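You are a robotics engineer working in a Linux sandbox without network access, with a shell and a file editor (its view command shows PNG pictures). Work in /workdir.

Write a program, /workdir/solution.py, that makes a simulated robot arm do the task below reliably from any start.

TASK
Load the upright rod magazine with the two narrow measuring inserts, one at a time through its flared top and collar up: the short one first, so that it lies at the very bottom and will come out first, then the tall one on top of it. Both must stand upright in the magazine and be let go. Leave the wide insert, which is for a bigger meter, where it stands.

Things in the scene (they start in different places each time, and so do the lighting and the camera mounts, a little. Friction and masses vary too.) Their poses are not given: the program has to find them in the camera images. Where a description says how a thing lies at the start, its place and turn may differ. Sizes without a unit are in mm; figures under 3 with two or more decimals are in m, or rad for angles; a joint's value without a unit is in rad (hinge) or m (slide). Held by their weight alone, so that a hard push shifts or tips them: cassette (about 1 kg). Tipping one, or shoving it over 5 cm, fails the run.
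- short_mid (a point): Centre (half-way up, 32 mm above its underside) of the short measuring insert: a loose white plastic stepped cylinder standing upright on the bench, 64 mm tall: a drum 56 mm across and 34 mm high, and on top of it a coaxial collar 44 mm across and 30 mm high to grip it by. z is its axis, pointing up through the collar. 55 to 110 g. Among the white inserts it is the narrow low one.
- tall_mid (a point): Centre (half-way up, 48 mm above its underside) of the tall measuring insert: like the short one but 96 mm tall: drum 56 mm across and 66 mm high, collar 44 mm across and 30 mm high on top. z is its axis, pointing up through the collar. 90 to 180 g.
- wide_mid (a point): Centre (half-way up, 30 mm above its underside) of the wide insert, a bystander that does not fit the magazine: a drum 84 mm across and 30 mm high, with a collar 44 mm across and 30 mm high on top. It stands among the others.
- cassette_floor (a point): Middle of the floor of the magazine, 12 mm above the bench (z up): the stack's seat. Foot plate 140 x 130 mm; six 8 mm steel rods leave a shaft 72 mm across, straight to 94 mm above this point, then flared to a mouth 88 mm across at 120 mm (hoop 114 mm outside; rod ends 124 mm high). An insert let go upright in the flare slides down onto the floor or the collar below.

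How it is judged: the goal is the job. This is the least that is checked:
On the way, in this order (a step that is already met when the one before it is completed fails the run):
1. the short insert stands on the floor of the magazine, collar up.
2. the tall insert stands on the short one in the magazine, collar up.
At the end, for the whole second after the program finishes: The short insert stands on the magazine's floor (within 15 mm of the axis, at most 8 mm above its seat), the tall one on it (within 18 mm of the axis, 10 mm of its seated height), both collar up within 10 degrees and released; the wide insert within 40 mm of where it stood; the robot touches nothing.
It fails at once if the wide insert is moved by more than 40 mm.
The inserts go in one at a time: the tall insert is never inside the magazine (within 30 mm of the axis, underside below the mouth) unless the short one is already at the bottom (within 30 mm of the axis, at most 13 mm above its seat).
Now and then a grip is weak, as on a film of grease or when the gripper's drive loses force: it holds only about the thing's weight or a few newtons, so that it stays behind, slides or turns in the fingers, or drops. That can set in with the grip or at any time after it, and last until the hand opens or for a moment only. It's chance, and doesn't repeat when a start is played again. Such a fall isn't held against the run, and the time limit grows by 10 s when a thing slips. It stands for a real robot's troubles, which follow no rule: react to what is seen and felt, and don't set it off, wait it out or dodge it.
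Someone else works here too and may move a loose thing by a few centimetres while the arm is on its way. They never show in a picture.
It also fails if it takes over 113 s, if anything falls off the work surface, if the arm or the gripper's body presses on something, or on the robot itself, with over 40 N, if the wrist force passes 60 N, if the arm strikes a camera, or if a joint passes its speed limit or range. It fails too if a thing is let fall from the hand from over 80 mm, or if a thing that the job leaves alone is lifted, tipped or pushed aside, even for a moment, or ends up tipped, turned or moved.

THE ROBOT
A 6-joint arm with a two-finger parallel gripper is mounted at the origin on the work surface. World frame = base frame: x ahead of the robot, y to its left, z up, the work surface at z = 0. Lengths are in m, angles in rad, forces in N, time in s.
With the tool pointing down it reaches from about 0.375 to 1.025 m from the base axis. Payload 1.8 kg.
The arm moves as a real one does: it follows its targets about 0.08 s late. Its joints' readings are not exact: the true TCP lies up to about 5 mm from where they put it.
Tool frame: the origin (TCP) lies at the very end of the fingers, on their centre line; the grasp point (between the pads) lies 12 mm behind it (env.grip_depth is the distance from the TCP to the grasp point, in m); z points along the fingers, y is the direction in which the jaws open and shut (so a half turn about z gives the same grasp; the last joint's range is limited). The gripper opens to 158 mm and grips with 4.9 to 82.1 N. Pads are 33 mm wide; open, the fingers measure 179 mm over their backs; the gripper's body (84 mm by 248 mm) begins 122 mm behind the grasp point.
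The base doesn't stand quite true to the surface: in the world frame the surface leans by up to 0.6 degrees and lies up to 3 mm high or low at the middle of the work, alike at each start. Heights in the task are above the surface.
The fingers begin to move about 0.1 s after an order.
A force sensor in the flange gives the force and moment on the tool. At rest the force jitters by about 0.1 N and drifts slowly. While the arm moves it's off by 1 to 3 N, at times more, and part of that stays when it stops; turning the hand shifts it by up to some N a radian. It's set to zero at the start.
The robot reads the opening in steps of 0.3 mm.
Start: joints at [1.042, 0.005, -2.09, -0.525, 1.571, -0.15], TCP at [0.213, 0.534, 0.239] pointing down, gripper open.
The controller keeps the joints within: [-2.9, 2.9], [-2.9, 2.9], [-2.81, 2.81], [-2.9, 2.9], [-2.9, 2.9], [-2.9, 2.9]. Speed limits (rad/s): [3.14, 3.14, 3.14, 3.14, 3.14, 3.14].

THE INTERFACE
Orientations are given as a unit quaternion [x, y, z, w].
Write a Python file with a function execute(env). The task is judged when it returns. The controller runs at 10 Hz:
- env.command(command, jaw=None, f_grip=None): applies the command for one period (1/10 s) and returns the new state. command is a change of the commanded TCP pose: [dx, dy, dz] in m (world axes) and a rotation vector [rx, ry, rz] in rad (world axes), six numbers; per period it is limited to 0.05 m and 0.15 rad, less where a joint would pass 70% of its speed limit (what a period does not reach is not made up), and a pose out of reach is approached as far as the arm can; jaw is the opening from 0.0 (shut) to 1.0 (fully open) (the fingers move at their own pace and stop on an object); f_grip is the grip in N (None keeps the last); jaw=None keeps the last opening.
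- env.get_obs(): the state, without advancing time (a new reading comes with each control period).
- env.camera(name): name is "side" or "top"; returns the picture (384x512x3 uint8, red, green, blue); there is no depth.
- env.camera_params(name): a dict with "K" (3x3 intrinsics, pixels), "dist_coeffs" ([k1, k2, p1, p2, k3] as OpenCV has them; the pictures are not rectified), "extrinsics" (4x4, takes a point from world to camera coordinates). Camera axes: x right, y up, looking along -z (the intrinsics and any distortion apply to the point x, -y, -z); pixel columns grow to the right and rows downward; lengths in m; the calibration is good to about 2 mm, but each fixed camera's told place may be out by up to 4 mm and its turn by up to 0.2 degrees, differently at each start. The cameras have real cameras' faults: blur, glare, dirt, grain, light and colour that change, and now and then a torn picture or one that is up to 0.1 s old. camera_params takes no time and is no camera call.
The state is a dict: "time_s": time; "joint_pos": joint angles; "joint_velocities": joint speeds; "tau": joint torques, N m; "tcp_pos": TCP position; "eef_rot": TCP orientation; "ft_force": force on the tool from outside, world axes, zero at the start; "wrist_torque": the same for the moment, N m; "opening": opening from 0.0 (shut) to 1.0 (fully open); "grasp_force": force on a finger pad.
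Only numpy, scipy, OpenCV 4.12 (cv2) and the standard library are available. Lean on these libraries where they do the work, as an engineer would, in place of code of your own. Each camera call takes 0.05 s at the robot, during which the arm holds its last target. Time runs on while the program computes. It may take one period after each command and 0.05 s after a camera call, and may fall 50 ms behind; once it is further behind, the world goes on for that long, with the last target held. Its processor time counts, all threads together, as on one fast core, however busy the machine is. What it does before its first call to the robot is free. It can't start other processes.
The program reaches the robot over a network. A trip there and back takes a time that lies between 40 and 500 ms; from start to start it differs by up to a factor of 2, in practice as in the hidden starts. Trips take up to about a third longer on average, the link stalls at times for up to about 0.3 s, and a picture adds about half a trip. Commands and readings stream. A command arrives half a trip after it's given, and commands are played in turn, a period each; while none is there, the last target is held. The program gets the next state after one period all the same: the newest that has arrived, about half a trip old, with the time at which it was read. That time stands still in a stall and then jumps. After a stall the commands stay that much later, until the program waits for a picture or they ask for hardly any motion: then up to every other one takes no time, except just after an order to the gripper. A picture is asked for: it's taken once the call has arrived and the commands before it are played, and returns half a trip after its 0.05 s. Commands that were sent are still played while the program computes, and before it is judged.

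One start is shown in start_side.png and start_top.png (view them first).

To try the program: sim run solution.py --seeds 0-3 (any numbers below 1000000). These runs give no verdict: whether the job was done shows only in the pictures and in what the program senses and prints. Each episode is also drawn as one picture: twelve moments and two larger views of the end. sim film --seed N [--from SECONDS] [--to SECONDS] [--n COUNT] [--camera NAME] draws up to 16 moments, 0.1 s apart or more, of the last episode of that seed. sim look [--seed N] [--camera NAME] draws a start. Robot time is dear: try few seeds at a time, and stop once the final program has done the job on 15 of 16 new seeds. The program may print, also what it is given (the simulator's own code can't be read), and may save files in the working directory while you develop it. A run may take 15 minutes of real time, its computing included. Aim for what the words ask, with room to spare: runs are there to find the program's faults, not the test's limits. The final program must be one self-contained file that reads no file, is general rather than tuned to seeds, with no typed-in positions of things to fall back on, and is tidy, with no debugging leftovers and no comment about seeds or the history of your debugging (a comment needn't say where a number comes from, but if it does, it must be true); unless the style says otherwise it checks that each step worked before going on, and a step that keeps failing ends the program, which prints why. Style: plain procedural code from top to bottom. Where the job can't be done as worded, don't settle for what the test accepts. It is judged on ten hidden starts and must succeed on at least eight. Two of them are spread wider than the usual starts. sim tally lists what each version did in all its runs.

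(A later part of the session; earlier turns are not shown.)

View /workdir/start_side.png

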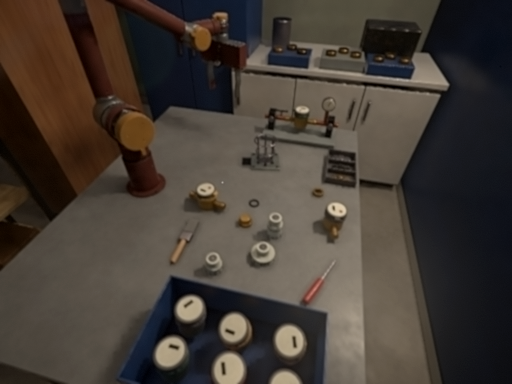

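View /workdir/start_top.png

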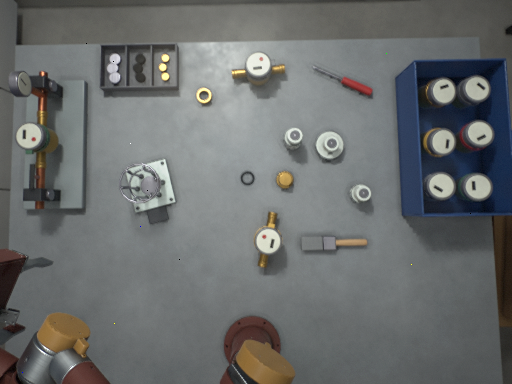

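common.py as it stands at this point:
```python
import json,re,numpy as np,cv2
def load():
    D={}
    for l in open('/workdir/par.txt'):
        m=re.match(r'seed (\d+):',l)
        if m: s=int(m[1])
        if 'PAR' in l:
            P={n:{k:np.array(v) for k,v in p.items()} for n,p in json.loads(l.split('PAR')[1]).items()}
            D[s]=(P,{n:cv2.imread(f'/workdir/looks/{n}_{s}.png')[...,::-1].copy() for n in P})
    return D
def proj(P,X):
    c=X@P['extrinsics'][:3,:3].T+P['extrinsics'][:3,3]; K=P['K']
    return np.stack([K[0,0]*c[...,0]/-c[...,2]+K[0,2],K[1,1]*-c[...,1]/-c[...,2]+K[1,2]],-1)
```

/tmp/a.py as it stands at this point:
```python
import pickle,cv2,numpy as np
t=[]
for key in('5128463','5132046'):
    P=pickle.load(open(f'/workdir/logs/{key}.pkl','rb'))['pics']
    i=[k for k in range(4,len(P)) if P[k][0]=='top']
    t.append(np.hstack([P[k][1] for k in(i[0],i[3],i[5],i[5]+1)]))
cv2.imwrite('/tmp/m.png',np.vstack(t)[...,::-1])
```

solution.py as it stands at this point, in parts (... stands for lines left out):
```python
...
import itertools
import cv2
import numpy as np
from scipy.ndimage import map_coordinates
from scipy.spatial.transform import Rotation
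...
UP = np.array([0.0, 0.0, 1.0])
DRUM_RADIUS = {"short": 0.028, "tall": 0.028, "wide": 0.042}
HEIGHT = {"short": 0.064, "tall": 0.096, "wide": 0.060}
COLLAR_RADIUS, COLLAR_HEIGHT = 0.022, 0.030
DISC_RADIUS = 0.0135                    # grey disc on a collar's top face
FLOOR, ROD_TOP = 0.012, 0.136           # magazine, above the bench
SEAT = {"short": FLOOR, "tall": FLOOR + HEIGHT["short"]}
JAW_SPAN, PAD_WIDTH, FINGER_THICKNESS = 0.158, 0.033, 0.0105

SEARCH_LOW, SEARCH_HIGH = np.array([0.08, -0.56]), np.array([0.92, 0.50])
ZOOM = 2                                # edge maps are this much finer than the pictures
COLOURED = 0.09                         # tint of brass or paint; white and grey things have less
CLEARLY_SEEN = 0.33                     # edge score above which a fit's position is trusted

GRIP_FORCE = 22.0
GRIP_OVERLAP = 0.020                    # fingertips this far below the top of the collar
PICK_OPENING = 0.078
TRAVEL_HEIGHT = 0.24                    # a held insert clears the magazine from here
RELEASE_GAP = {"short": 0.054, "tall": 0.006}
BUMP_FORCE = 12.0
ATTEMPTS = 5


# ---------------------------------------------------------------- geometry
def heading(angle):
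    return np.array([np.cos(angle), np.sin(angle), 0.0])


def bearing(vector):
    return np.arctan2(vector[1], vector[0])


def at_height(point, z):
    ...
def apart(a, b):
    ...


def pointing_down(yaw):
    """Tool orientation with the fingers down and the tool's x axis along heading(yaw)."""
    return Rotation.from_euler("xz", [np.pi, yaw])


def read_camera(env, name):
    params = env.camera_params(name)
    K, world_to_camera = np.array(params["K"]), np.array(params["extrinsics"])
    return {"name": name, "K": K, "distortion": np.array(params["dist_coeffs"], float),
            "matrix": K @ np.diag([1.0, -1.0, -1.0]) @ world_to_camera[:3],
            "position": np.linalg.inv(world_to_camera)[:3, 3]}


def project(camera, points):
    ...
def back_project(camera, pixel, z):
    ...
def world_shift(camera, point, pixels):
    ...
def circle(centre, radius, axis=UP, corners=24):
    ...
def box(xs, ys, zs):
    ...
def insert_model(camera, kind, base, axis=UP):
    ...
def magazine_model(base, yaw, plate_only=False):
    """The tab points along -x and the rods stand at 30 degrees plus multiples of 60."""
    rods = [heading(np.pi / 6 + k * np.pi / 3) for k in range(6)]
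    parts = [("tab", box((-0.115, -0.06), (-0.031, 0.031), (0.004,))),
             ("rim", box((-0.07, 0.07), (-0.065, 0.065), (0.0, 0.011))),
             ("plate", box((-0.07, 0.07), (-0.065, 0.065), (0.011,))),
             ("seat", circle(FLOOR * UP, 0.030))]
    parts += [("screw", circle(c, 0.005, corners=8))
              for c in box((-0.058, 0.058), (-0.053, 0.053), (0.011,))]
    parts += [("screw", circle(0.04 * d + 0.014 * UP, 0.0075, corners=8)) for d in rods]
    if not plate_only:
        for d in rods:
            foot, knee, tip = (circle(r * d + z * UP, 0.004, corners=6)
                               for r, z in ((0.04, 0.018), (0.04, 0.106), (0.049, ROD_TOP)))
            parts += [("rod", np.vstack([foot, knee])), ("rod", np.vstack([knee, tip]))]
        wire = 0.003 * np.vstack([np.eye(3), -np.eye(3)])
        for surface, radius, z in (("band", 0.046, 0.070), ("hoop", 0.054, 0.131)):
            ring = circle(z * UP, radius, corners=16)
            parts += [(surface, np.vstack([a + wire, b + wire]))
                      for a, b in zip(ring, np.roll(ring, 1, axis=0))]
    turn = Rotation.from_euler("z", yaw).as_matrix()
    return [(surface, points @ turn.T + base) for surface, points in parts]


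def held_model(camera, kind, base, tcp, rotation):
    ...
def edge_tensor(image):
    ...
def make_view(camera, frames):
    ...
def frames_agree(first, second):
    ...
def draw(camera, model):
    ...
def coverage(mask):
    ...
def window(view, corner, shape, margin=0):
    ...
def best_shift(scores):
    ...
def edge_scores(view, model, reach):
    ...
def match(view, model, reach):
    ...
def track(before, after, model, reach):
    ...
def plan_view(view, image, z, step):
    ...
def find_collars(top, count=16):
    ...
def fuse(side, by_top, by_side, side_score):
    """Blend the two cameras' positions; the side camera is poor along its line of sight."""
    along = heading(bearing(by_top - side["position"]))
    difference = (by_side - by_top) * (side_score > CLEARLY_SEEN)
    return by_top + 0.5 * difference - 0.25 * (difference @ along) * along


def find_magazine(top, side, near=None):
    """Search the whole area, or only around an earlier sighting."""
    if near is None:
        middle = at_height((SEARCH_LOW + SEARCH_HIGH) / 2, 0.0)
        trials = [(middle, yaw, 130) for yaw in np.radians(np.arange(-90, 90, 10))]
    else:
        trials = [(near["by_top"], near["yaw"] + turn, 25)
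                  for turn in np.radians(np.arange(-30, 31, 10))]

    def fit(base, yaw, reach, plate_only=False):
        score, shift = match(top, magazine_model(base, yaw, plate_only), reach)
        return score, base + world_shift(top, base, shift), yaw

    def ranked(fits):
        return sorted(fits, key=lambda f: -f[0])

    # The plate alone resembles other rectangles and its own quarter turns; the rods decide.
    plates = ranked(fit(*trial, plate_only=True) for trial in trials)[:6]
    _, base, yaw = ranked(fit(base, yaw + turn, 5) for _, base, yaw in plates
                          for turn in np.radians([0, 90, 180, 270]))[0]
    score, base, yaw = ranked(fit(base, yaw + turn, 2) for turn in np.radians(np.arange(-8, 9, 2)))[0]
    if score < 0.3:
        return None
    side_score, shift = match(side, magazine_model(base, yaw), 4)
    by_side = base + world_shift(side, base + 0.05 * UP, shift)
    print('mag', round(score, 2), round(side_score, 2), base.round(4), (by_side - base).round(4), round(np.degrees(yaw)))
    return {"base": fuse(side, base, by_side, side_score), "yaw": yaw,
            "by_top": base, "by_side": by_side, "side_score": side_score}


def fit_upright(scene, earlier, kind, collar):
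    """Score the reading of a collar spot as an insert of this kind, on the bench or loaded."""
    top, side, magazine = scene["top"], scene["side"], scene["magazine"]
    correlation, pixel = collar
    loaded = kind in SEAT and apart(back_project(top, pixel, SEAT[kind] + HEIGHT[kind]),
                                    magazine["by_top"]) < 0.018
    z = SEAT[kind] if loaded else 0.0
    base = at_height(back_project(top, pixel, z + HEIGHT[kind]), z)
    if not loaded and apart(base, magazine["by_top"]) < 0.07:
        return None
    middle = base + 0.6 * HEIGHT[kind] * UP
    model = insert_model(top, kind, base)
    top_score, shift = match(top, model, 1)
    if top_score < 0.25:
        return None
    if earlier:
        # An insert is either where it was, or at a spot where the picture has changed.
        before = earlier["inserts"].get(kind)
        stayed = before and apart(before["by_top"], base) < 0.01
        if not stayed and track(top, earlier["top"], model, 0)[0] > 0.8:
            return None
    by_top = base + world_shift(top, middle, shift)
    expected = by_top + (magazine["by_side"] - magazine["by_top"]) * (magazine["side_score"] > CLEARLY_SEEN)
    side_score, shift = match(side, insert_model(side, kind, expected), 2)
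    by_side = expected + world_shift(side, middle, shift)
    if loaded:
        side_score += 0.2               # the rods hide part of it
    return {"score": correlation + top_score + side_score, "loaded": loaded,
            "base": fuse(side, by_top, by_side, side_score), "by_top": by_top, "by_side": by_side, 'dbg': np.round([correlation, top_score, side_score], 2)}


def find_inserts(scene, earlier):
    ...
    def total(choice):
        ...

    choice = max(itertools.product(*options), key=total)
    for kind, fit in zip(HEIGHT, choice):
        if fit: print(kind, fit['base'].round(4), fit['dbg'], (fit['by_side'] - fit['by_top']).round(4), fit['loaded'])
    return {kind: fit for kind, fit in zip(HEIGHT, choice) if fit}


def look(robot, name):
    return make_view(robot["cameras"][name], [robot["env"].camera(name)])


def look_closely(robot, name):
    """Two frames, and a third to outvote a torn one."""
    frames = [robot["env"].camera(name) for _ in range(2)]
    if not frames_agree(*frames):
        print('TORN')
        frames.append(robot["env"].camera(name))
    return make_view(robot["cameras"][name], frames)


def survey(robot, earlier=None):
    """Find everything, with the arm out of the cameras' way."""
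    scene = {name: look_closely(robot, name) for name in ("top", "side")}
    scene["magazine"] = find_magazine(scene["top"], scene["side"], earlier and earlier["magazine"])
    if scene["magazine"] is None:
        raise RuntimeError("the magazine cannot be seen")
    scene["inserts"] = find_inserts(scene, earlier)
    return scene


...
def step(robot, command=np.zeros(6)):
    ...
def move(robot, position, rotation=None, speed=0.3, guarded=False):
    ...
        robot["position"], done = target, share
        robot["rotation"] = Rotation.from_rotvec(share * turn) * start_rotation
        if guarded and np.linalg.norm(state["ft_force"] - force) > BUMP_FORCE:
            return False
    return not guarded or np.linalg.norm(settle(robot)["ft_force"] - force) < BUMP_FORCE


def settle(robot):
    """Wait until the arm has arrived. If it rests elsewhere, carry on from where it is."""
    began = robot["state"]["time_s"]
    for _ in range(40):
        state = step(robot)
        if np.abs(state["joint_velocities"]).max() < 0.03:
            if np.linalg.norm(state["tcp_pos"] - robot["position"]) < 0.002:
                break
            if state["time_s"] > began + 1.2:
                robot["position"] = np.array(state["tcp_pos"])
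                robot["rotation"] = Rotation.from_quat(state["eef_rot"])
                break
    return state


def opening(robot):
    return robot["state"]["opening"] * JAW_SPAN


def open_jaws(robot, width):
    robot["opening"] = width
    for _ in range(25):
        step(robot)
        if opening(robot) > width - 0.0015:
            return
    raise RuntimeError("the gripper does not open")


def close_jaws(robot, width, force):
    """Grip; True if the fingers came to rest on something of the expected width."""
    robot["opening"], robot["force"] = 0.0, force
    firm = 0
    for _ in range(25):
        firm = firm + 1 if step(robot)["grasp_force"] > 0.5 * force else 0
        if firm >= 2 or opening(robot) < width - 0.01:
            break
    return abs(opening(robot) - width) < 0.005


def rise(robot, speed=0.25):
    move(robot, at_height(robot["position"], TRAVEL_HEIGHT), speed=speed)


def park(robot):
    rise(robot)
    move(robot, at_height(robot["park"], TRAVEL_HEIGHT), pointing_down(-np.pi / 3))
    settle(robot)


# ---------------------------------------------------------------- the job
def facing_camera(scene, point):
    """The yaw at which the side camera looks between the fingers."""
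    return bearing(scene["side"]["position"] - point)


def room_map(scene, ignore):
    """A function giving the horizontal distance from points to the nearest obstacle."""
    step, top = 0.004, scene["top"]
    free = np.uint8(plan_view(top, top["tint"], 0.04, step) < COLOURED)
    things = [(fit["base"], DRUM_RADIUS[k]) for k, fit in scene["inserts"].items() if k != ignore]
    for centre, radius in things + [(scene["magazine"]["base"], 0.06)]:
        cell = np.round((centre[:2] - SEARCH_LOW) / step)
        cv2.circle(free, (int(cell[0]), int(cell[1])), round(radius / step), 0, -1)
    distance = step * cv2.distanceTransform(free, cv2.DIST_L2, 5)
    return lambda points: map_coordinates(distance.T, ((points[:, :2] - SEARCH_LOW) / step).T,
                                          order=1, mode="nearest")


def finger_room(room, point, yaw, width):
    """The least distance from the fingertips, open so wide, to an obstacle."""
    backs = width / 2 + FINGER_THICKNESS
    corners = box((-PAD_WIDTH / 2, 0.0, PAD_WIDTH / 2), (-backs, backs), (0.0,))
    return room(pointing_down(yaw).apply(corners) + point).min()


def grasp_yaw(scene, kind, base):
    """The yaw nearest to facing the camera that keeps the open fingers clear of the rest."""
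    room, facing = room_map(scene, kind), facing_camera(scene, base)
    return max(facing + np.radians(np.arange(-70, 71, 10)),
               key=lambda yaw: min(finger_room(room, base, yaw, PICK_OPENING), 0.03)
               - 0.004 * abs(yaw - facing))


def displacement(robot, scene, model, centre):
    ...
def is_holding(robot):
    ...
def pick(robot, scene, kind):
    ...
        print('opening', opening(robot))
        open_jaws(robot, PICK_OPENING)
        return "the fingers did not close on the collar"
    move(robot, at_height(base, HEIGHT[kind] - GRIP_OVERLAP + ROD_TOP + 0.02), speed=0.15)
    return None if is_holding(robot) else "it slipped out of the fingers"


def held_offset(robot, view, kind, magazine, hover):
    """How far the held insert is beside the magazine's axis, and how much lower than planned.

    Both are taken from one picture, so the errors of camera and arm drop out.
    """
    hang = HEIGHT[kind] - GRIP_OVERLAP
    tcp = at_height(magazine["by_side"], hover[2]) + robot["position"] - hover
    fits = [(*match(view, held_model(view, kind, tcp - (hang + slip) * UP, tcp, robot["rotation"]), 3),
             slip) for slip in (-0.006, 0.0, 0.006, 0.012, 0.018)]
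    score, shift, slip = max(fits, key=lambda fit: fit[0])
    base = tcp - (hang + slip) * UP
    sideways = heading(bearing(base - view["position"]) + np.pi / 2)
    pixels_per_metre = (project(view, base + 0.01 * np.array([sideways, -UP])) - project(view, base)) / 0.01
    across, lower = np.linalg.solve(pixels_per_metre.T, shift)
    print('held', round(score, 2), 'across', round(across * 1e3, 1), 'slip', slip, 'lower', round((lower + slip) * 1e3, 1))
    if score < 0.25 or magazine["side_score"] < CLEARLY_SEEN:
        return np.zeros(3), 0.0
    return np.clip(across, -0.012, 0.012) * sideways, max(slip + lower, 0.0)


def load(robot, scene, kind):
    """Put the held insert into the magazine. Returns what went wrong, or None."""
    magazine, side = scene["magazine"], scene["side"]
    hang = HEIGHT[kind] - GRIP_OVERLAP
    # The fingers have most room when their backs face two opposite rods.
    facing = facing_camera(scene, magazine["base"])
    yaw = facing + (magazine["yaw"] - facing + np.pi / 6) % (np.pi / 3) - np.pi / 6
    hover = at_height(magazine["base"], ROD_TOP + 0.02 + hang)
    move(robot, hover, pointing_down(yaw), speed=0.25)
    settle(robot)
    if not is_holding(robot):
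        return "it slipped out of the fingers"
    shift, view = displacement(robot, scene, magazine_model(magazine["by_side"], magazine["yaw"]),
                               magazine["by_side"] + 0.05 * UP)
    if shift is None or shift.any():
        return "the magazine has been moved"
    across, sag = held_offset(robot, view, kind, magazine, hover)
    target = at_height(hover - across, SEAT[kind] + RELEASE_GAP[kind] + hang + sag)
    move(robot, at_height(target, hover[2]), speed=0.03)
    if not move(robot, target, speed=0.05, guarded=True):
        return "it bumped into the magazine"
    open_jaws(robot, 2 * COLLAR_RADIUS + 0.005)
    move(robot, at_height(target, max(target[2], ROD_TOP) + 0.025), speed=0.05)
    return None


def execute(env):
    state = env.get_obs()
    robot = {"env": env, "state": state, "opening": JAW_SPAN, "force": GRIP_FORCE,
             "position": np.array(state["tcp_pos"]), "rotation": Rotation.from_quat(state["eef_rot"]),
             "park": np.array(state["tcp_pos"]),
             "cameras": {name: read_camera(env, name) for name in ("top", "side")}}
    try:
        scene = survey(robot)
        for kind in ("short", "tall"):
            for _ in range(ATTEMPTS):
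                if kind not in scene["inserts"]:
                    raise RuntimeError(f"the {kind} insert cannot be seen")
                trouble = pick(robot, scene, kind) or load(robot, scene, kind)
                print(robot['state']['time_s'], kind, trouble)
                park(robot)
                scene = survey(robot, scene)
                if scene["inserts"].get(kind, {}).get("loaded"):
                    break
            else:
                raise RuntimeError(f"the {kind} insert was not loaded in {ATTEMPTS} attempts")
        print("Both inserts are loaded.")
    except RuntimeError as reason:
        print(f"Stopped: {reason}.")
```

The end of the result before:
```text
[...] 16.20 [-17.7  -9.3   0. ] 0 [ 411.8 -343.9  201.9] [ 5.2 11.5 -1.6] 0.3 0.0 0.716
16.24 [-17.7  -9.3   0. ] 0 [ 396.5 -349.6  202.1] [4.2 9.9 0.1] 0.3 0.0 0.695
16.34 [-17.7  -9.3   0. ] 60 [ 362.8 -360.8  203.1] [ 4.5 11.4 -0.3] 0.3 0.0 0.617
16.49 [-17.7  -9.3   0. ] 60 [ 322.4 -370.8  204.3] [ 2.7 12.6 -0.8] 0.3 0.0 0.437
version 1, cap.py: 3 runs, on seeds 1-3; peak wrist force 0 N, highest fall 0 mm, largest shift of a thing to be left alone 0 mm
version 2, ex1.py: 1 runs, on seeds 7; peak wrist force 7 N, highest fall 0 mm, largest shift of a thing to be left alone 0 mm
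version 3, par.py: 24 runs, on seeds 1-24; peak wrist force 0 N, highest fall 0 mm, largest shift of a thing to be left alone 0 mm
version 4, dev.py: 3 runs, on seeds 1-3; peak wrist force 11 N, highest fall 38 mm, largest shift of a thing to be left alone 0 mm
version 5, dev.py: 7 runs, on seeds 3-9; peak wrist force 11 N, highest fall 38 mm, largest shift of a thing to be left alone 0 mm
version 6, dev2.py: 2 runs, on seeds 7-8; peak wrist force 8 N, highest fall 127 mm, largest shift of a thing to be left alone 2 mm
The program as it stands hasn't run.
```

```bash
cd /workdir; cp solution.py v2.py; python3 - <<'E'
s=open('solution.py').read()
def rep(a,b):
    global s
    assert s.count(a)==1,a
    s=s.replace(a,b)
def between(a,b,new):
    global s
    i=s.index(a); j=s.index(b,i) if b else len(s); s=s[:i]+new+s[j:]
between('GRIP_FORCE =','\n\n# ---------------------------------------------------------------- geometry','''GRIP_FORCE, FIRM_GRIP_FORCE = 16.0, 45.0
GRIP_OVERLAP = 0.020                    # fingertips this far below the top of the collar
FINGER_GAP = 0.017                      # on each side of a thing that is about to be gripped
HOVER_HEIGHT = 0.116                    # the fingertips clear every insert from here
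CARRY_HEIGHT = ROD_TOP + 0.024          # underside of a carried insert
TRAVEL_HEIGHT = 0.24
# Height of the underside above its seat when let go. The short insert is let go with the
# fingertips still in the flare, as the straight shaft leaves them no room to open.
RELEASE_GAP = {"short": 0.054, "tall": 0.005}
SET_DOWN_GAP = 0.004
# Tool yaw relative to the arm's bearing: just under a half turn, inside the last joint's range.
TWIST_RANGE = np.radians([-157.0, 22.0])
BUMP_FORCE = 12.0
ATTEMPTS = 5
''')
rep('def read_camera','''def turn_about_z(angle):
    return Rotation.from_euler("z", angle)


def read_camera''')
rep('Rotation.from_euler("z", yaw).as_matrix()','turn_about_z(yaw).as_matrix()')
rep('''    return {"score": correlation + top_score + side_score, "loaded": loaded,
''','''    return {"score": correlation + top_score + side_score, "shape_score": top_score + side_score,
            "loaded": loaded, "axis": UP, "view": side,
''')
rep('def look(robot, name):','''def find_toppled(scene, kind):
    """The best fit of an insert lying on its side, among the things that are new since the start."""
    top, side = scene["top"], scene["side"]
    news = {**top, "edges": top["edges"] - scene["first_top"]["edges"]}
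    side_offset = scene["magazine"]["by_side"] - scene["magazine"]["by_top"]

    def fit(view, middle, angle, reach):
        base = middle - HEIGHT[kind] / 2 * heading(angle)
        score, shift = match(view, insert_model(view, kind, base, heading(angle)), reach)
        return score, middle + world_shift(view, middle, shift), angle

    def fit_both(middle, angle, reach):
        top_score, by_top, _ = fit(top, middle, angle, reach)
        side_score, by_side, _ = fit(side, by_top + side_offset, angle, 2)
        return top_score + side_score, by_top, angle, fuse(side, by_top, by_side, side_score)

    middle = at_height((SEARCH_LOW + SEARCH_HIGH) / 2, DRUM_RADIUS[kind])
    rough = ranked(fit(news, middle, angle, 170) for angle in np.radians(np.arange(0, 360, 20)))[:4]
    _, middle, angle, _ = ranked(fit_both(middle, angle + turn, 6) for _, middle, angle in rough
                                 for turn in np.radians([-10, 0, 10, 170, 180, 190]))[0]
    score, by_top, angle, middle = ranked(fit_both(middle, angle + turn, 2)
                                          for turn in np.radians(np.arange(-8, 9, 2)))[0]
    print('lying', kind, round(score, 2), middle.round(4), round(np.degrees(angle)), [round(r[0], 2) for r in rough])
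    return {"shape_score": score, "loaded": False, "axis": heading(angle), "by_top": by_top,
            "base": middle - HEIGHT[kind] / 2 * heading(angle)}


def look(robot, name):''')
rep('''    def ranked(fits):
        return sorted(fits, key=lambda f: -f[0])

''','')
rep('def find_magazine','''def ranked(fits):
    return sorted(fits, key=lambda fit: -fit[0])


def find_magazine''')
rep('def survey(robot, earlier=None):\n    """Find everything, with the arm out of the cameras\' way."""','def survey(robot, earlier=None, handled=None):\n    """Find everything, with the arm out of the way. The handled insert may have toppled."""')
rep('''    scene["inserts"] = find_inserts(scene, earlier)
''','''    scene["first_top"] = earlier["first_top"] if earlier else scene["top"]
    scene["inserts"] = find_inserts(scene, earlier)
    if handled:
        upright = scene["inserts"].get(handled, {"score": 0.0, "shape_score": 0.0})
        if upright["score"] < 1.9:
            toppled = find_toppled(scene, handled)
            if toppled["shape_score"] > max(upright["shape_score"], 0.8):
                scene["inserts"][handled] = toppled
''')
between('def move(','def settle','''def move(robot, position, rotation=None, speed=0.3, stop_if=None):
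    """Move smoothly, swinging around the base. False if it ended early because of stop_if(robot)."""
    start, rotation = robot["position"], robot["rotation"] if rotation is None else rotation
    ends = np.array([[np.hypot(*p[:2]), bearing(p), p[2]] for p in (start, position)])
    change = ends[1] - ends[0]
    # The hand turns relative to the arm, which keeps the last joint within its range.
    twist = turn_about_z(-ends[0, 1]) * robot["rotation"]
    turn = (turn_about_z(-ends[1, 1]) * rotation * twist.inv()).as_rotvec()
    length = np.linalg.norm(change * [1, ends[:, 0].max(), 1])
    duration = max(length / speed, np.sqrt(length / 0.25), np.linalg.norm(turn) / 1.1,
                   np.linalg.norm(turn + change[1] * UP) / 0.85, 0.1)
    count = int(np.ceil(duration * 10))
    for share in 0.5 - 0.5 * np.cos(np.pi * np.arange(1, count + 1) / count):
        radius, angle, z = ends[0] + share * change
        target = at_height(radius * heading(angle), z)
        target_rotation = turn_about_z(angle) * Rotation.from_rotvec(share * turn) * twist
        step(robot, np.r_[target - robot["position"],
                          (target_rotation * robot["rotation"].inv()).as_rotvec()])
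        robot["position"], robot["rotation"] = target, target_rotation
        if stop_if and stop_if(robot):
            return False
    return True


def lower(robot, position, speed):
    """Move in gently and come to rest. At a bump, back out again and return False."""
    start, force = robot["position"], robot["state"]["ft_force"]

    def bumped(robot):
        return np.linalg.norm(robot["state"]["ft_force"] - force) > BUMP_FORCE

    if move(robot, position, speed=speed, stop_if=bumped) and settle(robot, stop_if=bumped):
        return True
    move(robot, start, speed=0.1)
    return False


''')
between('def settle','def opening','''def settle(robot, stop_if=None):
    """Wait until the arm has arrived. If it rests elsewhere, carry on from where it is."""
    began = robot["state"]["time_s"]
    for _ in range(40):
        state = step(robot)
        if stop_if and stop_if(robot):
            return False
        if np.abs(state["joint_velocities"]).max() < 0.03:
            if np.linalg.norm(state["tcp_pos"] - robot["position"]) < 0.002:
                break
            if state["time_s"] > began + 1.2:
                robot["position"] = np.array(state["tcp_pos"])
                robot["rotation"] = Rotation.from_quat(state["eef_rot"])
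                break
    return True


''')
between('def close_jaws','def room_map','''def close_jaws(robot, width, force):
    """Grip; True if the fingers came to rest on something of the expected width."""
    robot["opening"], robot["force"], robot["held_width"] = 0.0, force, width
    touching = 0
    for _ in range(25):
        touching = touching + 1 if step(robot)["grasp_force"] > 0.5 * force else 0
        if touching >= 2 or grip_lost(robot):
            break
    return abs(opening(robot) - width) < 0.005


def grip_lost(robot):
    return opening(robot) < robot["held_width"] - 0.006


def grip_failing(robot):
    return grip_lost(robot) or robot["state"]["grasp_force"] < 0.6 * robot["force"]


def travel(robot, point, rotation, speed=0.3, stop_if=None):
    """Go up and over everything on the bench to above the point."""
    if robot["position"][2] < TRAVEL_HEIGHT - 0.01:
        move(robot, at_height(robot["position"], TRAVEL_HEIGHT), speed=0.25)
    return move(robot, at_height(point, TRAVEL_HEIGHT), rotation, speed, stop_if)


def park(robot):
    travel(robot, robot["park"], pointing_down(bearing(robot["park"]) - np.pi / 2))
    settle(robot)


# ---------------------------------------------------------------- planning grasps
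def usable_yaw(point, yaw):
    """The yaw, or its half turn, that lies in TWIST_RANGE at this point."""
    lowest = bearing(point) + TWIST_RANGE[0]
    return lowest + (yaw - lowest) % np.pi


def facing_camera(scene, point):
    """The yaw at which the side camera looks between the fingers, as far as the wrist allows."""
    twist = bearing(scene["side"]["position"] - point) - bearing(point)
    return bearing(point) + np.clip(twist, *TWIST_RANGE)


''')
rep('''    for centre, radius in things + [(scene["magazine"]["base"], 0.06)]:
''','''    things += [(scene["magazine"]["base"], 0.06)] + [(c, DIAL_RADIUS) for c in scene["dials"]]
    for centre, radius in things:
''')
rep('''    scene["inserts"] = find_inserts(scene, earlier)
''','''    scene["inserts"] = find_inserts(scene, earlier)
    scene["dials"] = earlier["dials"] if earlier else find_dials(scene)
''')
rep('def look(robot, name):','''def find_dials(scene):
    """Places of the water meters' round dials, which are obstacles but have no tint."""
    top, middle = scene["top"], at_height((SEARCH_LOW + SEARCH_HIGH) / 2, DIAL_HEIGHT)
    scores = edge_scores(top, [("face", circle(middle, DIAL_RADIUS))], 170)
    peaks = np.argwhere((scores > 0.6) & (scores == cv2.dilate(scores, np.ones((15, 15)))))
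    spots = [middle + world_shift(top, middle, peak[::-1] / ZOOM - 170) for peak in peaks]
    return [spot for spot in spots
            if all(apart(spot, fit["by_top"]) > 0.05 for fit in scene["inserts"].values())]


def look(robot, name):''')
rep('JAW_SPAN, PAD','DIAL_RADIUS, DIAL_HEIGHT = 0.037, 0.08   # water meters standing about\nJAW_SPAN, PAD')
between('def grasp_yaw','def held_offset','''def collar_yaw(scene, kind, base):
    """The yaw nearest to facing the camera that keeps the open fingers clear of the rest."""
    room, facing = room_map(scene, kind), facing_camera(scene, base)
    width = 2 * (COLLAR_RADIUS + FINGER_GAP)
    return max(bearing(base) + np.linspace(*TWIST_RANGE, 31),
               key=lambda yaw: min(finger_room(room, base, yaw, width), 0.03)
               - 0.004 * abs(yaw - facing))


def toppled_grasp(room, kind, insert):
    """(point, yaw, width) of the roomiest grasp from above: across the drum or end to end."""
    base, axis = insert["base"], insert["axis"]
    grasps = [(base + along * axis, bearing(axis), 2 * DRUM_RADIUS[kind])
              for along in np.arange(HEIGHT[kind] - COLLAR_HEIGHT - 0.014, 0.01, -0.01)]
    grasps.append((base + HEIGHT[kind] / 2 * axis, bearing(axis) + np.pi / 2, HEIGHT[kind]))
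    clearances = [min(finger_room(room, point, yaw, width + 2 * FINGER_GAP), 0.015)
                  for point, yaw, width in grasps]
    print('room', np.round(clearances, 3))
    if max(clearances) == 0:
        raise RuntimeError(f"the {kind} insert lies where the fingers cannot reach it")
    point, yaw, width = grasps[int(np.argmax(clearances))]
    return point, usable_yaw(point, yaw), width


def clear_spot(room):
    """The place on an arc around the base with most room to swing the tilted hand."""
    spots = np.array([0.5 * heading(angle) for angle in np.radians(np.arange(-74, 45, 2))])
    if room(spots).max() < 0.18:
        raise RuntimeError("there is no room to stand the insert up")
    return spots[room(spots).argmax()]


# ---------------------------------------------------------------- the steps of the job
# A step returns None when it has worked, or else says what went wrong.
def displacement(robot, before, model, centre):
    """How far a thing has moved since an earlier side picture (None if it is not found), and
    the new picture. A move or a loss counts only when another picture confirms it."""
    shifts = []
    for _ in range(3):
        view = look(robot, "side")
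        score, shift = track(before, view, model, 16)
        print('track', round(score, 2), shift.round(2), robot['state']['time_s'])
        if score > 0.25 and np.linalg.norm(shift) < 0.7:
            return np.zeros(3), view
        if score > 0.5 and any(np.linalg.norm(shift - other) < 0.7 for other in shifts):
            return world_shift(view, centre, shift), view
        shifts.append(shift)
    return None, view


def hover_over(robot, scene, base):
    """Bring the open fingers just above an insert, where the side camera can still see it."""
    robot["opening"] = 2 * (COLLAR_RADIUS + FINGER_GAP)
    facing = pointing_down(facing_camera(scene, base))
    if apart(robot["position"], base) > 0.06:
        travel(robot, base, facing)
    move(robot, at_height(base, HOVER_HEIGHT), facing, speed=0.2)
    settle(robot)


def pick(robot, scene, kind):
    """Take an upright insert by its collar and lift it; a failing grip is taken afresh."""
    insert = scene["inserts"][kind]
    base, view, hang = insert["base"], insert["view"], HEIGHT[kind] - GRIP_OVERLAP
    for _ in range(3):
        hover_over(robot, scene, base)
        shift, _ = displacement(robot, view, insert_model(view, kind, insert["by_side"]),
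                                insert["by_side"] + 0.6 * HEIGHT[kind] * UP)
        if shift is None:
            return "it is no longer where it was"
        base = insert["base"] + shift
        move(robot, at_height(base, HOVER_HEIGHT), pointing_down(collar_yaw(scene, kind, base)))
        if not lower(robot, at_height(base, hang), 0.07):
            return "the fingers bumped into something"
        if close_jaws(robot, 2 * COLLAR_RADIUS, GRIP_FORCE) and move(
                robot, at_height(base, CARRY_HEIGHT + hang), speed=0.12, stop_if=grip_failing):
            return None
        print(f"The grip on the {kind} insert does not hold; taking it again.")
        settle(robot)
        if not grip_lost(robot):
            lower(robot, at_height(base, hang + SET_DOWN_GAP), 0.07)
        open_jaws(robot, 2 * (COLLAR_RADIUS + FINGER_GAP))
        move(robot, at_height(robot["position"], max(robot["position"][2], HOVER_HEIGHT)), speed=0.1)
    return "the grip keeps failing"


''')
between('def load(',None,'''def load(robot, scene, kind):
    """Put the held insert into the magazine and let it go."""
    hang = HEIGHT[kind] - GRIP_OVERLAP
    for _ in range(3):
        magazine = scene["magazine"]
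        # The fingers have most room when their backs face two opposite rods.
        facing = facing_camera(scene, magazine["base"])
        yaw = facing + (magazine["yaw"] - facing + np.pi / 6) % (np.pi / 3) - np.pi / 6
        hover = at_height(magazine["base"], CARRY_HEIGHT + hang)
        if not (move(robot, hover, pointing_down(yaw), speed=0.25, stop_if=grip_lost)
                and settle(robot, stop_if=grip_lost)):
            return "it slipped out of the fingers"
        shift, view = displacement(robot, scene["side"],
                                   magazine_model(magazine["by_side"], magazine["yaw"]),
                                   magazine["by_side"] + 0.05 * UP)
        if shift is not None and not shift.any():
            across, sag = held_offset(robot, view, kind, magazine, hover)
            gap = max(RELEASE_GAP[kind], SET_DOWN_GAP + sag)
            target = at_height(hover - across, SEAT[kind] + gap + hang)
            move(robot, at_height(target, hover[2]), speed=0.03)
            if grip_lost(robot):
                return "it slipped out of the fingers"
            if lower(robot, target, 0.05):
                open_jaws(robot, 2 * COLLAR_RADIUS + 0.005)
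                move(robot, at_height(target, SEAT[kind] + HEIGHT[kind] + 0.02).clip(min=[-9, -9, CARRY_HEIGHT]), speed=0.05)
                return None
        print("The magazine is not where it was expected; looking again.")
        park(robot)
        scene.update(survey(robot, scene))
    raise RuntimeError(f"the {kind} insert does not go into the magazine")


def lay_in_the_clear(robot, scene, kind):
    """Carry a toppled insert to a clear spot and lay it there, square to the arm."""
    insert, room = scene["inserts"][kind], room_map(scene, kind)
    point, yaw, width = toppled_grasp(room, kind, insert)
    spot, tip_height = clear_spot(room), DRUM_RADIUS[kind] - 0.012
    end_to_end = width == HEIGHT[kind]
    final_yaw = bearing(spot) - (0.0 if end_to_end else np.pi / 2)
    robot["opening"] = width + 2 * FINGER_GAP
    travel(robot, point, pointing_down(yaw))
    move(robot, at_height(point, HOVER_HEIGHT), speed=0.2)
    settle(robot)
    if not lower(robot, at_height(point, tip_height), 0.07):
        return "the fingers bumped into something"
    if not close_jaws(robot, width, FIRM_GRIP_FORCE):
        return "the fingers did not close on it"
    if not travel(robot, spot, pointing_down(final_yaw), stop_if=grip_lost):
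        return "it slipped out of the fingers"
    move(robot, at_height(spot, 0.05), speed=0.2)
    move(robot, at_height(spot, tip_height + SET_DOWN_GAP), speed=0.05)
    settle(robot)
    if grip_lost(robot):
        return "it slipped out of the fingers"
    open_jaws(robot, width + 2 * FINGER_GAP)
    turn = turn_about_z(final_yaw - yaw)
    insert["base"] = at_height(spot, DRUM_RADIUS[kind]) + turn.apply(insert["base"] - point)
    insert["axis"] = turn.apply(insert["axis"])
    if end_to_end:
        move(robot, at_height(spot, 0.08), speed=0.1)
        move(robot, robot["position"], pointing_down(bearing(spot) - np.pi / 2))
    return None


def stand_up(robot, scene, kind):
    """Grip the lying insert with the hand leaning 45 degrees over the collar, then swing the
    hand through a quarter turn, so that the collar points up."""
    insert, width = scene["inserts"][kind], 2 * DRUM_RADIUS[kind]
    along = 0.375 * HEIGHT[kind]
    point, level = insert["base"] + along * insert["axis"], robot["rotation"]
    swing = Rotation.from_rotvec(np.pi / 4 * np.cross(insert["axis"], UP))
    before, after = swing.inv() * level, swing * level
    reach_before, reach_after = (0.005 * r.apply(UP) for r in (before, after))
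    robot["opening"] = width + 2 * FINGER_GAP
    move(robot, point + reach_before + 0.015 * UP, before, speed=0.08)
    if not lower(robot, point + reach_before, 0.04):
        return "the fingers bumped into something"
    if not close_jaws(robot, width, FIRM_GRIP_FORCE):
        return "the fingers did not close on it"
    move(robot, at_height(point, along + 0.035), speed=0.08)
    move(robot, robot["position"], after)
    if grip_lost(robot):
        return "it slipped out of the fingers"
    move(robot, at_height(point, along + SET_DOWN_GAP) + reach_after, speed=0.04)
    settle(robot)
    open_jaws(robot, width + 2 * FINGER_GAP)
    move(robot, at_height(point, HOVER_HEIGHT), level, speed=0.08)
    base = at_height(point, 0.0)
    hover_over(robot, scene, base)
    view = look(robot, "side")
    score, shift = match(view, insert_model(view, kind, base), 5)
    print('stood', round(score, 2), shift, robot['state']['time_s'])
    if score < CLEARLY_SEEN:
        return "it is not seen standing"
    by_side = base + world_shift(view, base + 0.6 * HEIGHT[kind] * UP, shift)
    insert.update(base=base, axis=UP, by_top=base, by_side=by_side, view=view)
    return None


def attempt(robot, scene, kind):
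    trouble = None
    if scene["inserts"][kind]["axis"][2] < 0.5:
        print(f"The {kind} insert has toppled; standing it up.")
        trouble = lay_in_the_clear(robot, scene, kind) or stand_up(robot, scene, kind)
    return trouble or pick(robot, scene, kind) or load(robot, scene, kind)


def execute(env):
    state = env.get_obs()
    robot = {"env": env, "state": state, "opening": JAW_SPAN, "force": GRIP_FORCE, "held_width": 0.0,
             "position": np.array(state["tcp_pos"]), "rotation": Rotation.from_quat(state["eef_rot"]),
             "park": np.array(state["tcp_pos"]),
             "cameras": {name: read_camera(env, name) for name in ("top", "side")}}
    try:
        scene = survey(robot)
        for kind in ("short", "tall"):
            for _ in range(ATTEMPTS):
                if kind not in scene["inserts"]:
                    scene = survey(robot, scene, kind)
                if kind not in scene["inserts"]:
                    raise RuntimeError(f"the {kind} insert is seen neither standing nor lying")
                if scene["inserts"][kind]["loaded"]:
                    break
                trouble = attempt(robot, scene, kind)
                print(robot['state']['time_s'], kind, trouble)
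                if trouble:
                    print(f"The {kind} insert was not loaded: {trouble}.")
                    if robot["opening"] == 0:
                        open_jaws(robot, opening(robot) + 0.02)
                park(robot)
                scene = survey(robot, scene, kind)
            else:
                raise RuntimeError(f"the {kind} insert was not loaded in {ATTEMPTS} attempts")
        print("Both inserts are loaded.")
    except RuntimeError as reason:
        print(f"Stopped: {reason}.")
''')
rep('at_height(target, SEAT[kind] + HEIGHT[kind] + 0.02).clip(min=[-9, -9, CARRY_HEIGHT])','at_height(target, max(SEAT[kind] + HEIGHT[kind], ROD_TOP) + 0.015)')
open('solution.py','w').write(s)
E
cat > /tmp/a.py <<'E'
import sys; sys.path.insert(0,'/workdir')
from common import *
import solution as S, types, pickle, time
for f in('drop7','drop8'):
    L=pickle.load(open(f'/workdir/ex/{f}.pkl','rb')); P=L['P']; pics=L['pics']
    i=[k for k in range(4,len(pics)) if pics[k][0]=='top']
    cur={}
    env=types.SimpleNamespace(camera_params=lambda n:P[n],camera=lambda n:cur[n])
    r={'env':env,'cameras':{n:S.read_camera(env,n) for n in P}}
    cur.update(top=pics[0][1],side=pics[2][1]); sc=S.survey(r); print(np.round(sc['dials'],3))
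    for k,kind in((i[2],'short'),(i[5],'tall')):
        cur.update(top=pics[k][1],side=pics[k+1][1]); t=time.time(); print('--',f,kind); sc=S.survey(r,sc,kind); print(time.time()-t)
        ins=sc['inserts'][kind]
        if ins['axis'][2]<.5:
            room=S.room_map(sc,kind); print(S.toppled_grasp(room,kind,ins),S.clear_spot(room),room(S.clear_spot(room)[None]))
import io,contextlib
for s,(P,I) in load().items():
    env=types.SimpleNamespace(camera_params=lambda n:P[n],camera=lambda n:I[n])
    r={'env':env,'cameras':{n:S.read_camera(env,n) for n in P}}
    with contextlib.redirect_stdout(io.StringIO()): sc=S.survey(r)
    room=S.room_map(sc,'x'); c=S.clear_spot(room)
    print(s,[tuple((d[:2]*1e3).round().astype(int).tolist()) for d in sc['dials'] if abs(d[1])<.45],c.round(2),room(c[None]).round(2),[round(np.degrees(S.collar_yaw(sc,k,sc['inserts'][k]['base'])-S.facing_camera(sc,sc['inserts'][k]['base']))) for k in('short','tall')])
E
python3 /tmp/a.py
```

```text
mag 0.71 0.62 [0.5432 0.2485 0.    ] [-0.0028  0.003   0.    ] -16
short [ 0.4902 -0.213   0.    ] [0.95 0.87 0.58] [-0.0016  0.0034  0.    ] False
tall [ 0.5881 -0.2214  0.    ] [0.94 0.84 0.64] [-0.0013  0.0033  0.    ] False
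wide [0.6422 0.0029 0.    ] [0.92 0.88 0.58] [-0.0016  0.003   0.    ] False
[[ 0.8   -0.052  0.08 ]
 [ 0.481 -0.105  0.08 ]
 [ 0.316  0.013  0.08 ]]
-- drop7 short
mag 0.71 0.62 [0.5432 0.2484 0.    ] [-0.0028  0.0031  0.    ] -16
tall [ 0.5881 -0.2213  0.    ] [0.94 0.82 0.64] [-0.0011  0.0034  0.    ] False
wide [0.6421 0.003  0.    ] [0.92 0.88 0.57] [-0.0017  0.0031  0.    ] False
lying short 1.57 [ 0.208  -0.4932  0.028 ] 258 [0.67, 0.59, 0.57, 0.52]
1.9561500549316406
room [0.015 0.015 0.015]
(array([ 0.21053853, -0.48144482,  0.028     ]), np.float64(-1.780235837034216), 0.056) [ 0.13781868 -0.48063085  0.        ] [0.23085679]
-- drop7 tall
mag 0.71 0.62 [0.5432 0.2484 0.    ] [-0.0027  0.0031  0.    ] -16
wide [0.6421 0.003  0.    ] [0.92 0.88 0.63] [-0.0019  0.0031  0.    ] False
lying tall 1.51 [0.5544 0.0825 0.028 ] 182 [0.83, 0.76, 0.65, 0.47]
1.500079870223999
room [0.015 0.015 0.015 0.012 0.004 0.015]
(array([0.5504494 , 0.08239128, 0.028     ]), np.float64(0.034906585039886195), 0.056) [ 0.13781868 -0.48063085  0.        ] [0.23085679]
mag 0.67 0.63 [0.4878 0.2039 0.    ] [-0.0014 -0.0045  0.    ] 16
short [ 0.6192 -0.2077  0.    ] [0.92 0.87 0.71] [-0.0007 -0.0011  0.    ] False
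tall [ 0.4935 -0.2957  0.    ] [0.92 0.85 0.72] [-0.0007 -0.001   0.    ] False
wide [ 0.6239 -0.0486  0.    ] [0.9  0.96 0.79] [-0.0017 -0.0023  0.    ] False
[[ 0.85   0.021  0.08 ]
 [ 0.806 -0.036  0.08 ]
 [ 0.772  0.148  0.08 ]
 [ 0.426 -0.141  0.08 ]
 [ 0.349  0.003  0.08 ]]
-- drop8 short
mag 0.68 0.62 [0.4878 0.2038 0.    ] [-0.0013 -0.0044  0.    ] 16
short [ 0.6275 -0.1931  0.    ] [0.9  0.8  0.63] [-0.0012 -0.001   0.    ] False
tall [ 0.4934 -0.2957  0.    ] [0.92 0.85 0.72] [-0.0009 -0.0011  0.    ] False
wide [ 0.624  -0.0485  0.    ] [0.9  0.95 0.8 ] [-0.0017 -0.0022  0.    ] False
0.7144870758056641
-- drop8 tall
mag 0.68 0.62 [0.4877 0.2038 0.    ] [-0.0013 -0.0044  0.    ] 16
short [ 0.6275 -0.1931  0.    ] [0.9  0.81 0.63] [-0.0012 -0.001   0.    ] False
wide [ 0.6228 -0.0509  0.    ] [0.91 0.96 0.8 ] [-0.0018 -0.0023  0.    ] False
lying tall 1.42 [0.7551 0.0406 0.028 ] 278 [0.93, 0.56, 0.49, 0.45]
1.9742586612701416
room [0.003 0.005 0.013 0.015 0.015 0.   ]
(array([0.75153026, 0.06632233, 0.028     ]), np.float64(-1.4311699866353502), 0.056) [ 0.13781868 -0.48063085  0.        ] [0.19234513]
1 [(849, -48), (798, 141), (561, -42), (325, -10)] [ 0.14 -0.48  0.  ] [0.23] [-16, 19]
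2 [(829, -38), (325, 32)] [ 0.14 -0.48  0.  ] [0.25] [2, 2]
3 [(842, -38), (336, -22)] [ 0.14 -0.48  0.  ] [0.22] [-1, -1]
4 [(803, 4), (766, 148), (677, -7), (321, 8)] [ 0.14 -0.48  0.  ] [0.19] [-2, -2]
5 [(861, -27), (740, 146), (652, -212), (322, 34)] [ 0.14 -0.48  0.  ] [0.23] [-1, 15]
6 [(846, -2), (331, -11)] [ 0.14 -0.48  0.  ] [0.22] [-1, 0]
7 [(800, -52), (481, -104), (316, 13)] [ 0.14 -0.48  0.  ] [0.23] [29, 34]
8 [(850, 19), (806, -36), (774, 148), (435, -148), (349, 3)] [ 0.14 -0.48  0.  ] [0.19] [1, -2]
9 [(788, 0), (349, 15)] [ 0.14 -0.48  0.  ] [0.25] [0, 2]
10 [(826, -81), (489, -120), (330, -31)] [ 0.14 -0.48  0.  ] [0.24] [2, 0]
11 [(846, -65), (333, -20)] [ 0.14 -0.48  0.  ] [0.25] [10, 0]
12 [(837, -24), (356, 5)] [ 0.14 -0.48  0.  ] [0.25] [0, 1]
13 [(804, -62), (303, 3)] [ 0.14 -0.48  0.  ] [0.22] [-1, -32]
14 [(854, -35), (452, -136), (325, -214), (300, 26), (240, 58)] [0.36 0.35 0.  ] [0.23] [1, 0]
15 [(816, -4), (507, -81), (343, 49)] [ 0.14 -0.48  0.  ] [0.19] [12, 2]
16 [(790, -52), (315, -24)] [ 0.14 -0.48  0.  ] [0.24] [2, -1]
17 [(824, 37), (770, 158), (597, -54), (330, -7)] [0.36 0.35 0.  ] [0.25] [-47, 50]
18 [(835, 23), (344, 21)] [ 0.14 -0.48  0.  ] [0.18] [3, 2]
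19 [(860, -45), (748, 119), (484, -72), (472, -72), (322, 30)] [ 0.14 -0.48  0.  ] [0.19] [-2, 1]
20 [(808, -16), (338, 15)] [ 0.14 -0.48  0.  ] [0.25] [-41, -1]
21 [(853, -77), (467, -282), (349, 52)] [ 0.14 -0.48  0.  ] [0.2] [1, -4]
22 [(850, -54), (418, -84), (344, 27), (330, -180), (278, -20)] [ 0.14 -0.48  0.  ] [0.21] [1, 1]
23 [(868, -27), (457, -247), (340, -19)] [ 0.14 -0.48  0.  ] [0.24] [-1, -9]
24 [(796, -52), (655, -251), (642, -249), (326, -30)] [ 0.14 -0.48  0.  ] [0.2] [-5, -17]
```

```bash
cd /workdir; cat > /tmp/a.py <<'E'
import sys; sys.path.insert(0,'/workdir')
from common import *
import solution as S, types
for s,(P,I) in load().items():
    env=types.SimpleNamespace(camera_params=lambda n:P[n],camera=lambda n:I[n])
    r={'env':env,'cameras':{n:S.read_camera(env,n) for n in P}}
    top=S.look(r,'top'); m=np.array([.5,-.03,.08]); sc=S.edge_scores(top,[("face",S.circle(m,.037))],170)
    pk=np.argwhere((sc>.6)&(sc==cv2.dilate(sc,np.ones((15,15)))))
    print(s,[(round(float(sc[tuple(p)]),2),*((m+S.world_shift(top,m,p[::-1]/2-170))[:2]*1e3).round().astype(int).tolist()) for p in pk if abs(p[1]-340)<250])
E
python3 /tmp/a.py | head -14
cat > inj_tail.py <<'E'

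_execute0 = execute
def execute(env):
    import types
    st = {'n': 0, 'grips': 0, 'was': False, 'done': False, 'o': None}
    which = 1 + int(abs(env.camera_params('top')['extrinsics'][1][3]) * 1e7) % 2
    def command(c, jaw=None, f_grip=None):
        o = st['o']
        if o is not None:
            if jaw == 0 and not st['was']: st['grips'] += 1
            st['was'] = jaw == 0
            if jaw == 0 and st['grips'] >= which and not st['done'] and o['tcp_pos'][2] > .19 and c[1] > 0.018:
                st['done'] = True; st['n'] = 3; print('INJECT', o['time_s'])
        if st['n']: st['n'] -= 1; jaw = 0.36
        st['o'] = env.command(c, jaw=jaw, f_grip=f_grip); return st['o']
    _execute0(types.SimpleNamespace(command=command, camera=env.camera, get_obs=env.get_obs, camera_params=env.camera_params, grip_depth=env.grip_depth))
E
```

```text
1 [(0.93, 849, -48), (0.61, 798, 141), (0.73, 561, -42), (0.62, 436, -118), (1.16, 325, -10)]
2 [(0.77, 829, -38), (0.82, 680, -41), (1.1, 325, 32)]
3 [(0.99, 842, -38), (0.72, 638, -66), (1.11, 336, -22)]
4 [(0.74, 803, 4), (0.73, 766, 148), (0.61, 677, -7), (0.86, 654, -216), (1.08, 321, 8)]
5 [(0.88, 861, -27), (0.72, 740, 146), (0.67, 652, -212), (0.61, 547, -165), (0.66, 474, -280), (1.09, 322, 34)]
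6 [(0.87, 846, -2), (0.78, 733, -225), (0.94, 331, -11)]
7 [(0.85, 800, -52), (0.8, 632, 2), (0.71, 481, -104), (0.62, 477, -202), (1.09, 316, 13)]
8 [(0.63, 850, 19), (1.02, 806, -36), (0.67, 774, 148), (0.63, 635, -25), (0.74, 616, -48), (0.67, 435, -148), (1.06, 349, 3)]
9 [(0.99, 788, 0), (0.98, 349, 15)]
10 [(0.95, 826, -81), (0.73, 582, -57), (0.61, 548, -212), (0.67, 489, -120), (1.04, 330, -31)]
11 [(1.12, 846, -65), (1.11, 333, -20)]
12 [(0.83, 837, -24), (0.65, 487, -91), (1.05, 356, 5)]
13 [(0.74, 804, -62), (0.75, 610, -206), (0.99, 303, 3)]
14 [(1.01, 854, -35), (0.77, 500, -293), (0.64, 452, -136), (0.65, 325, -214), (1.1, 300, 26), (0.67, 240, 58)]
```

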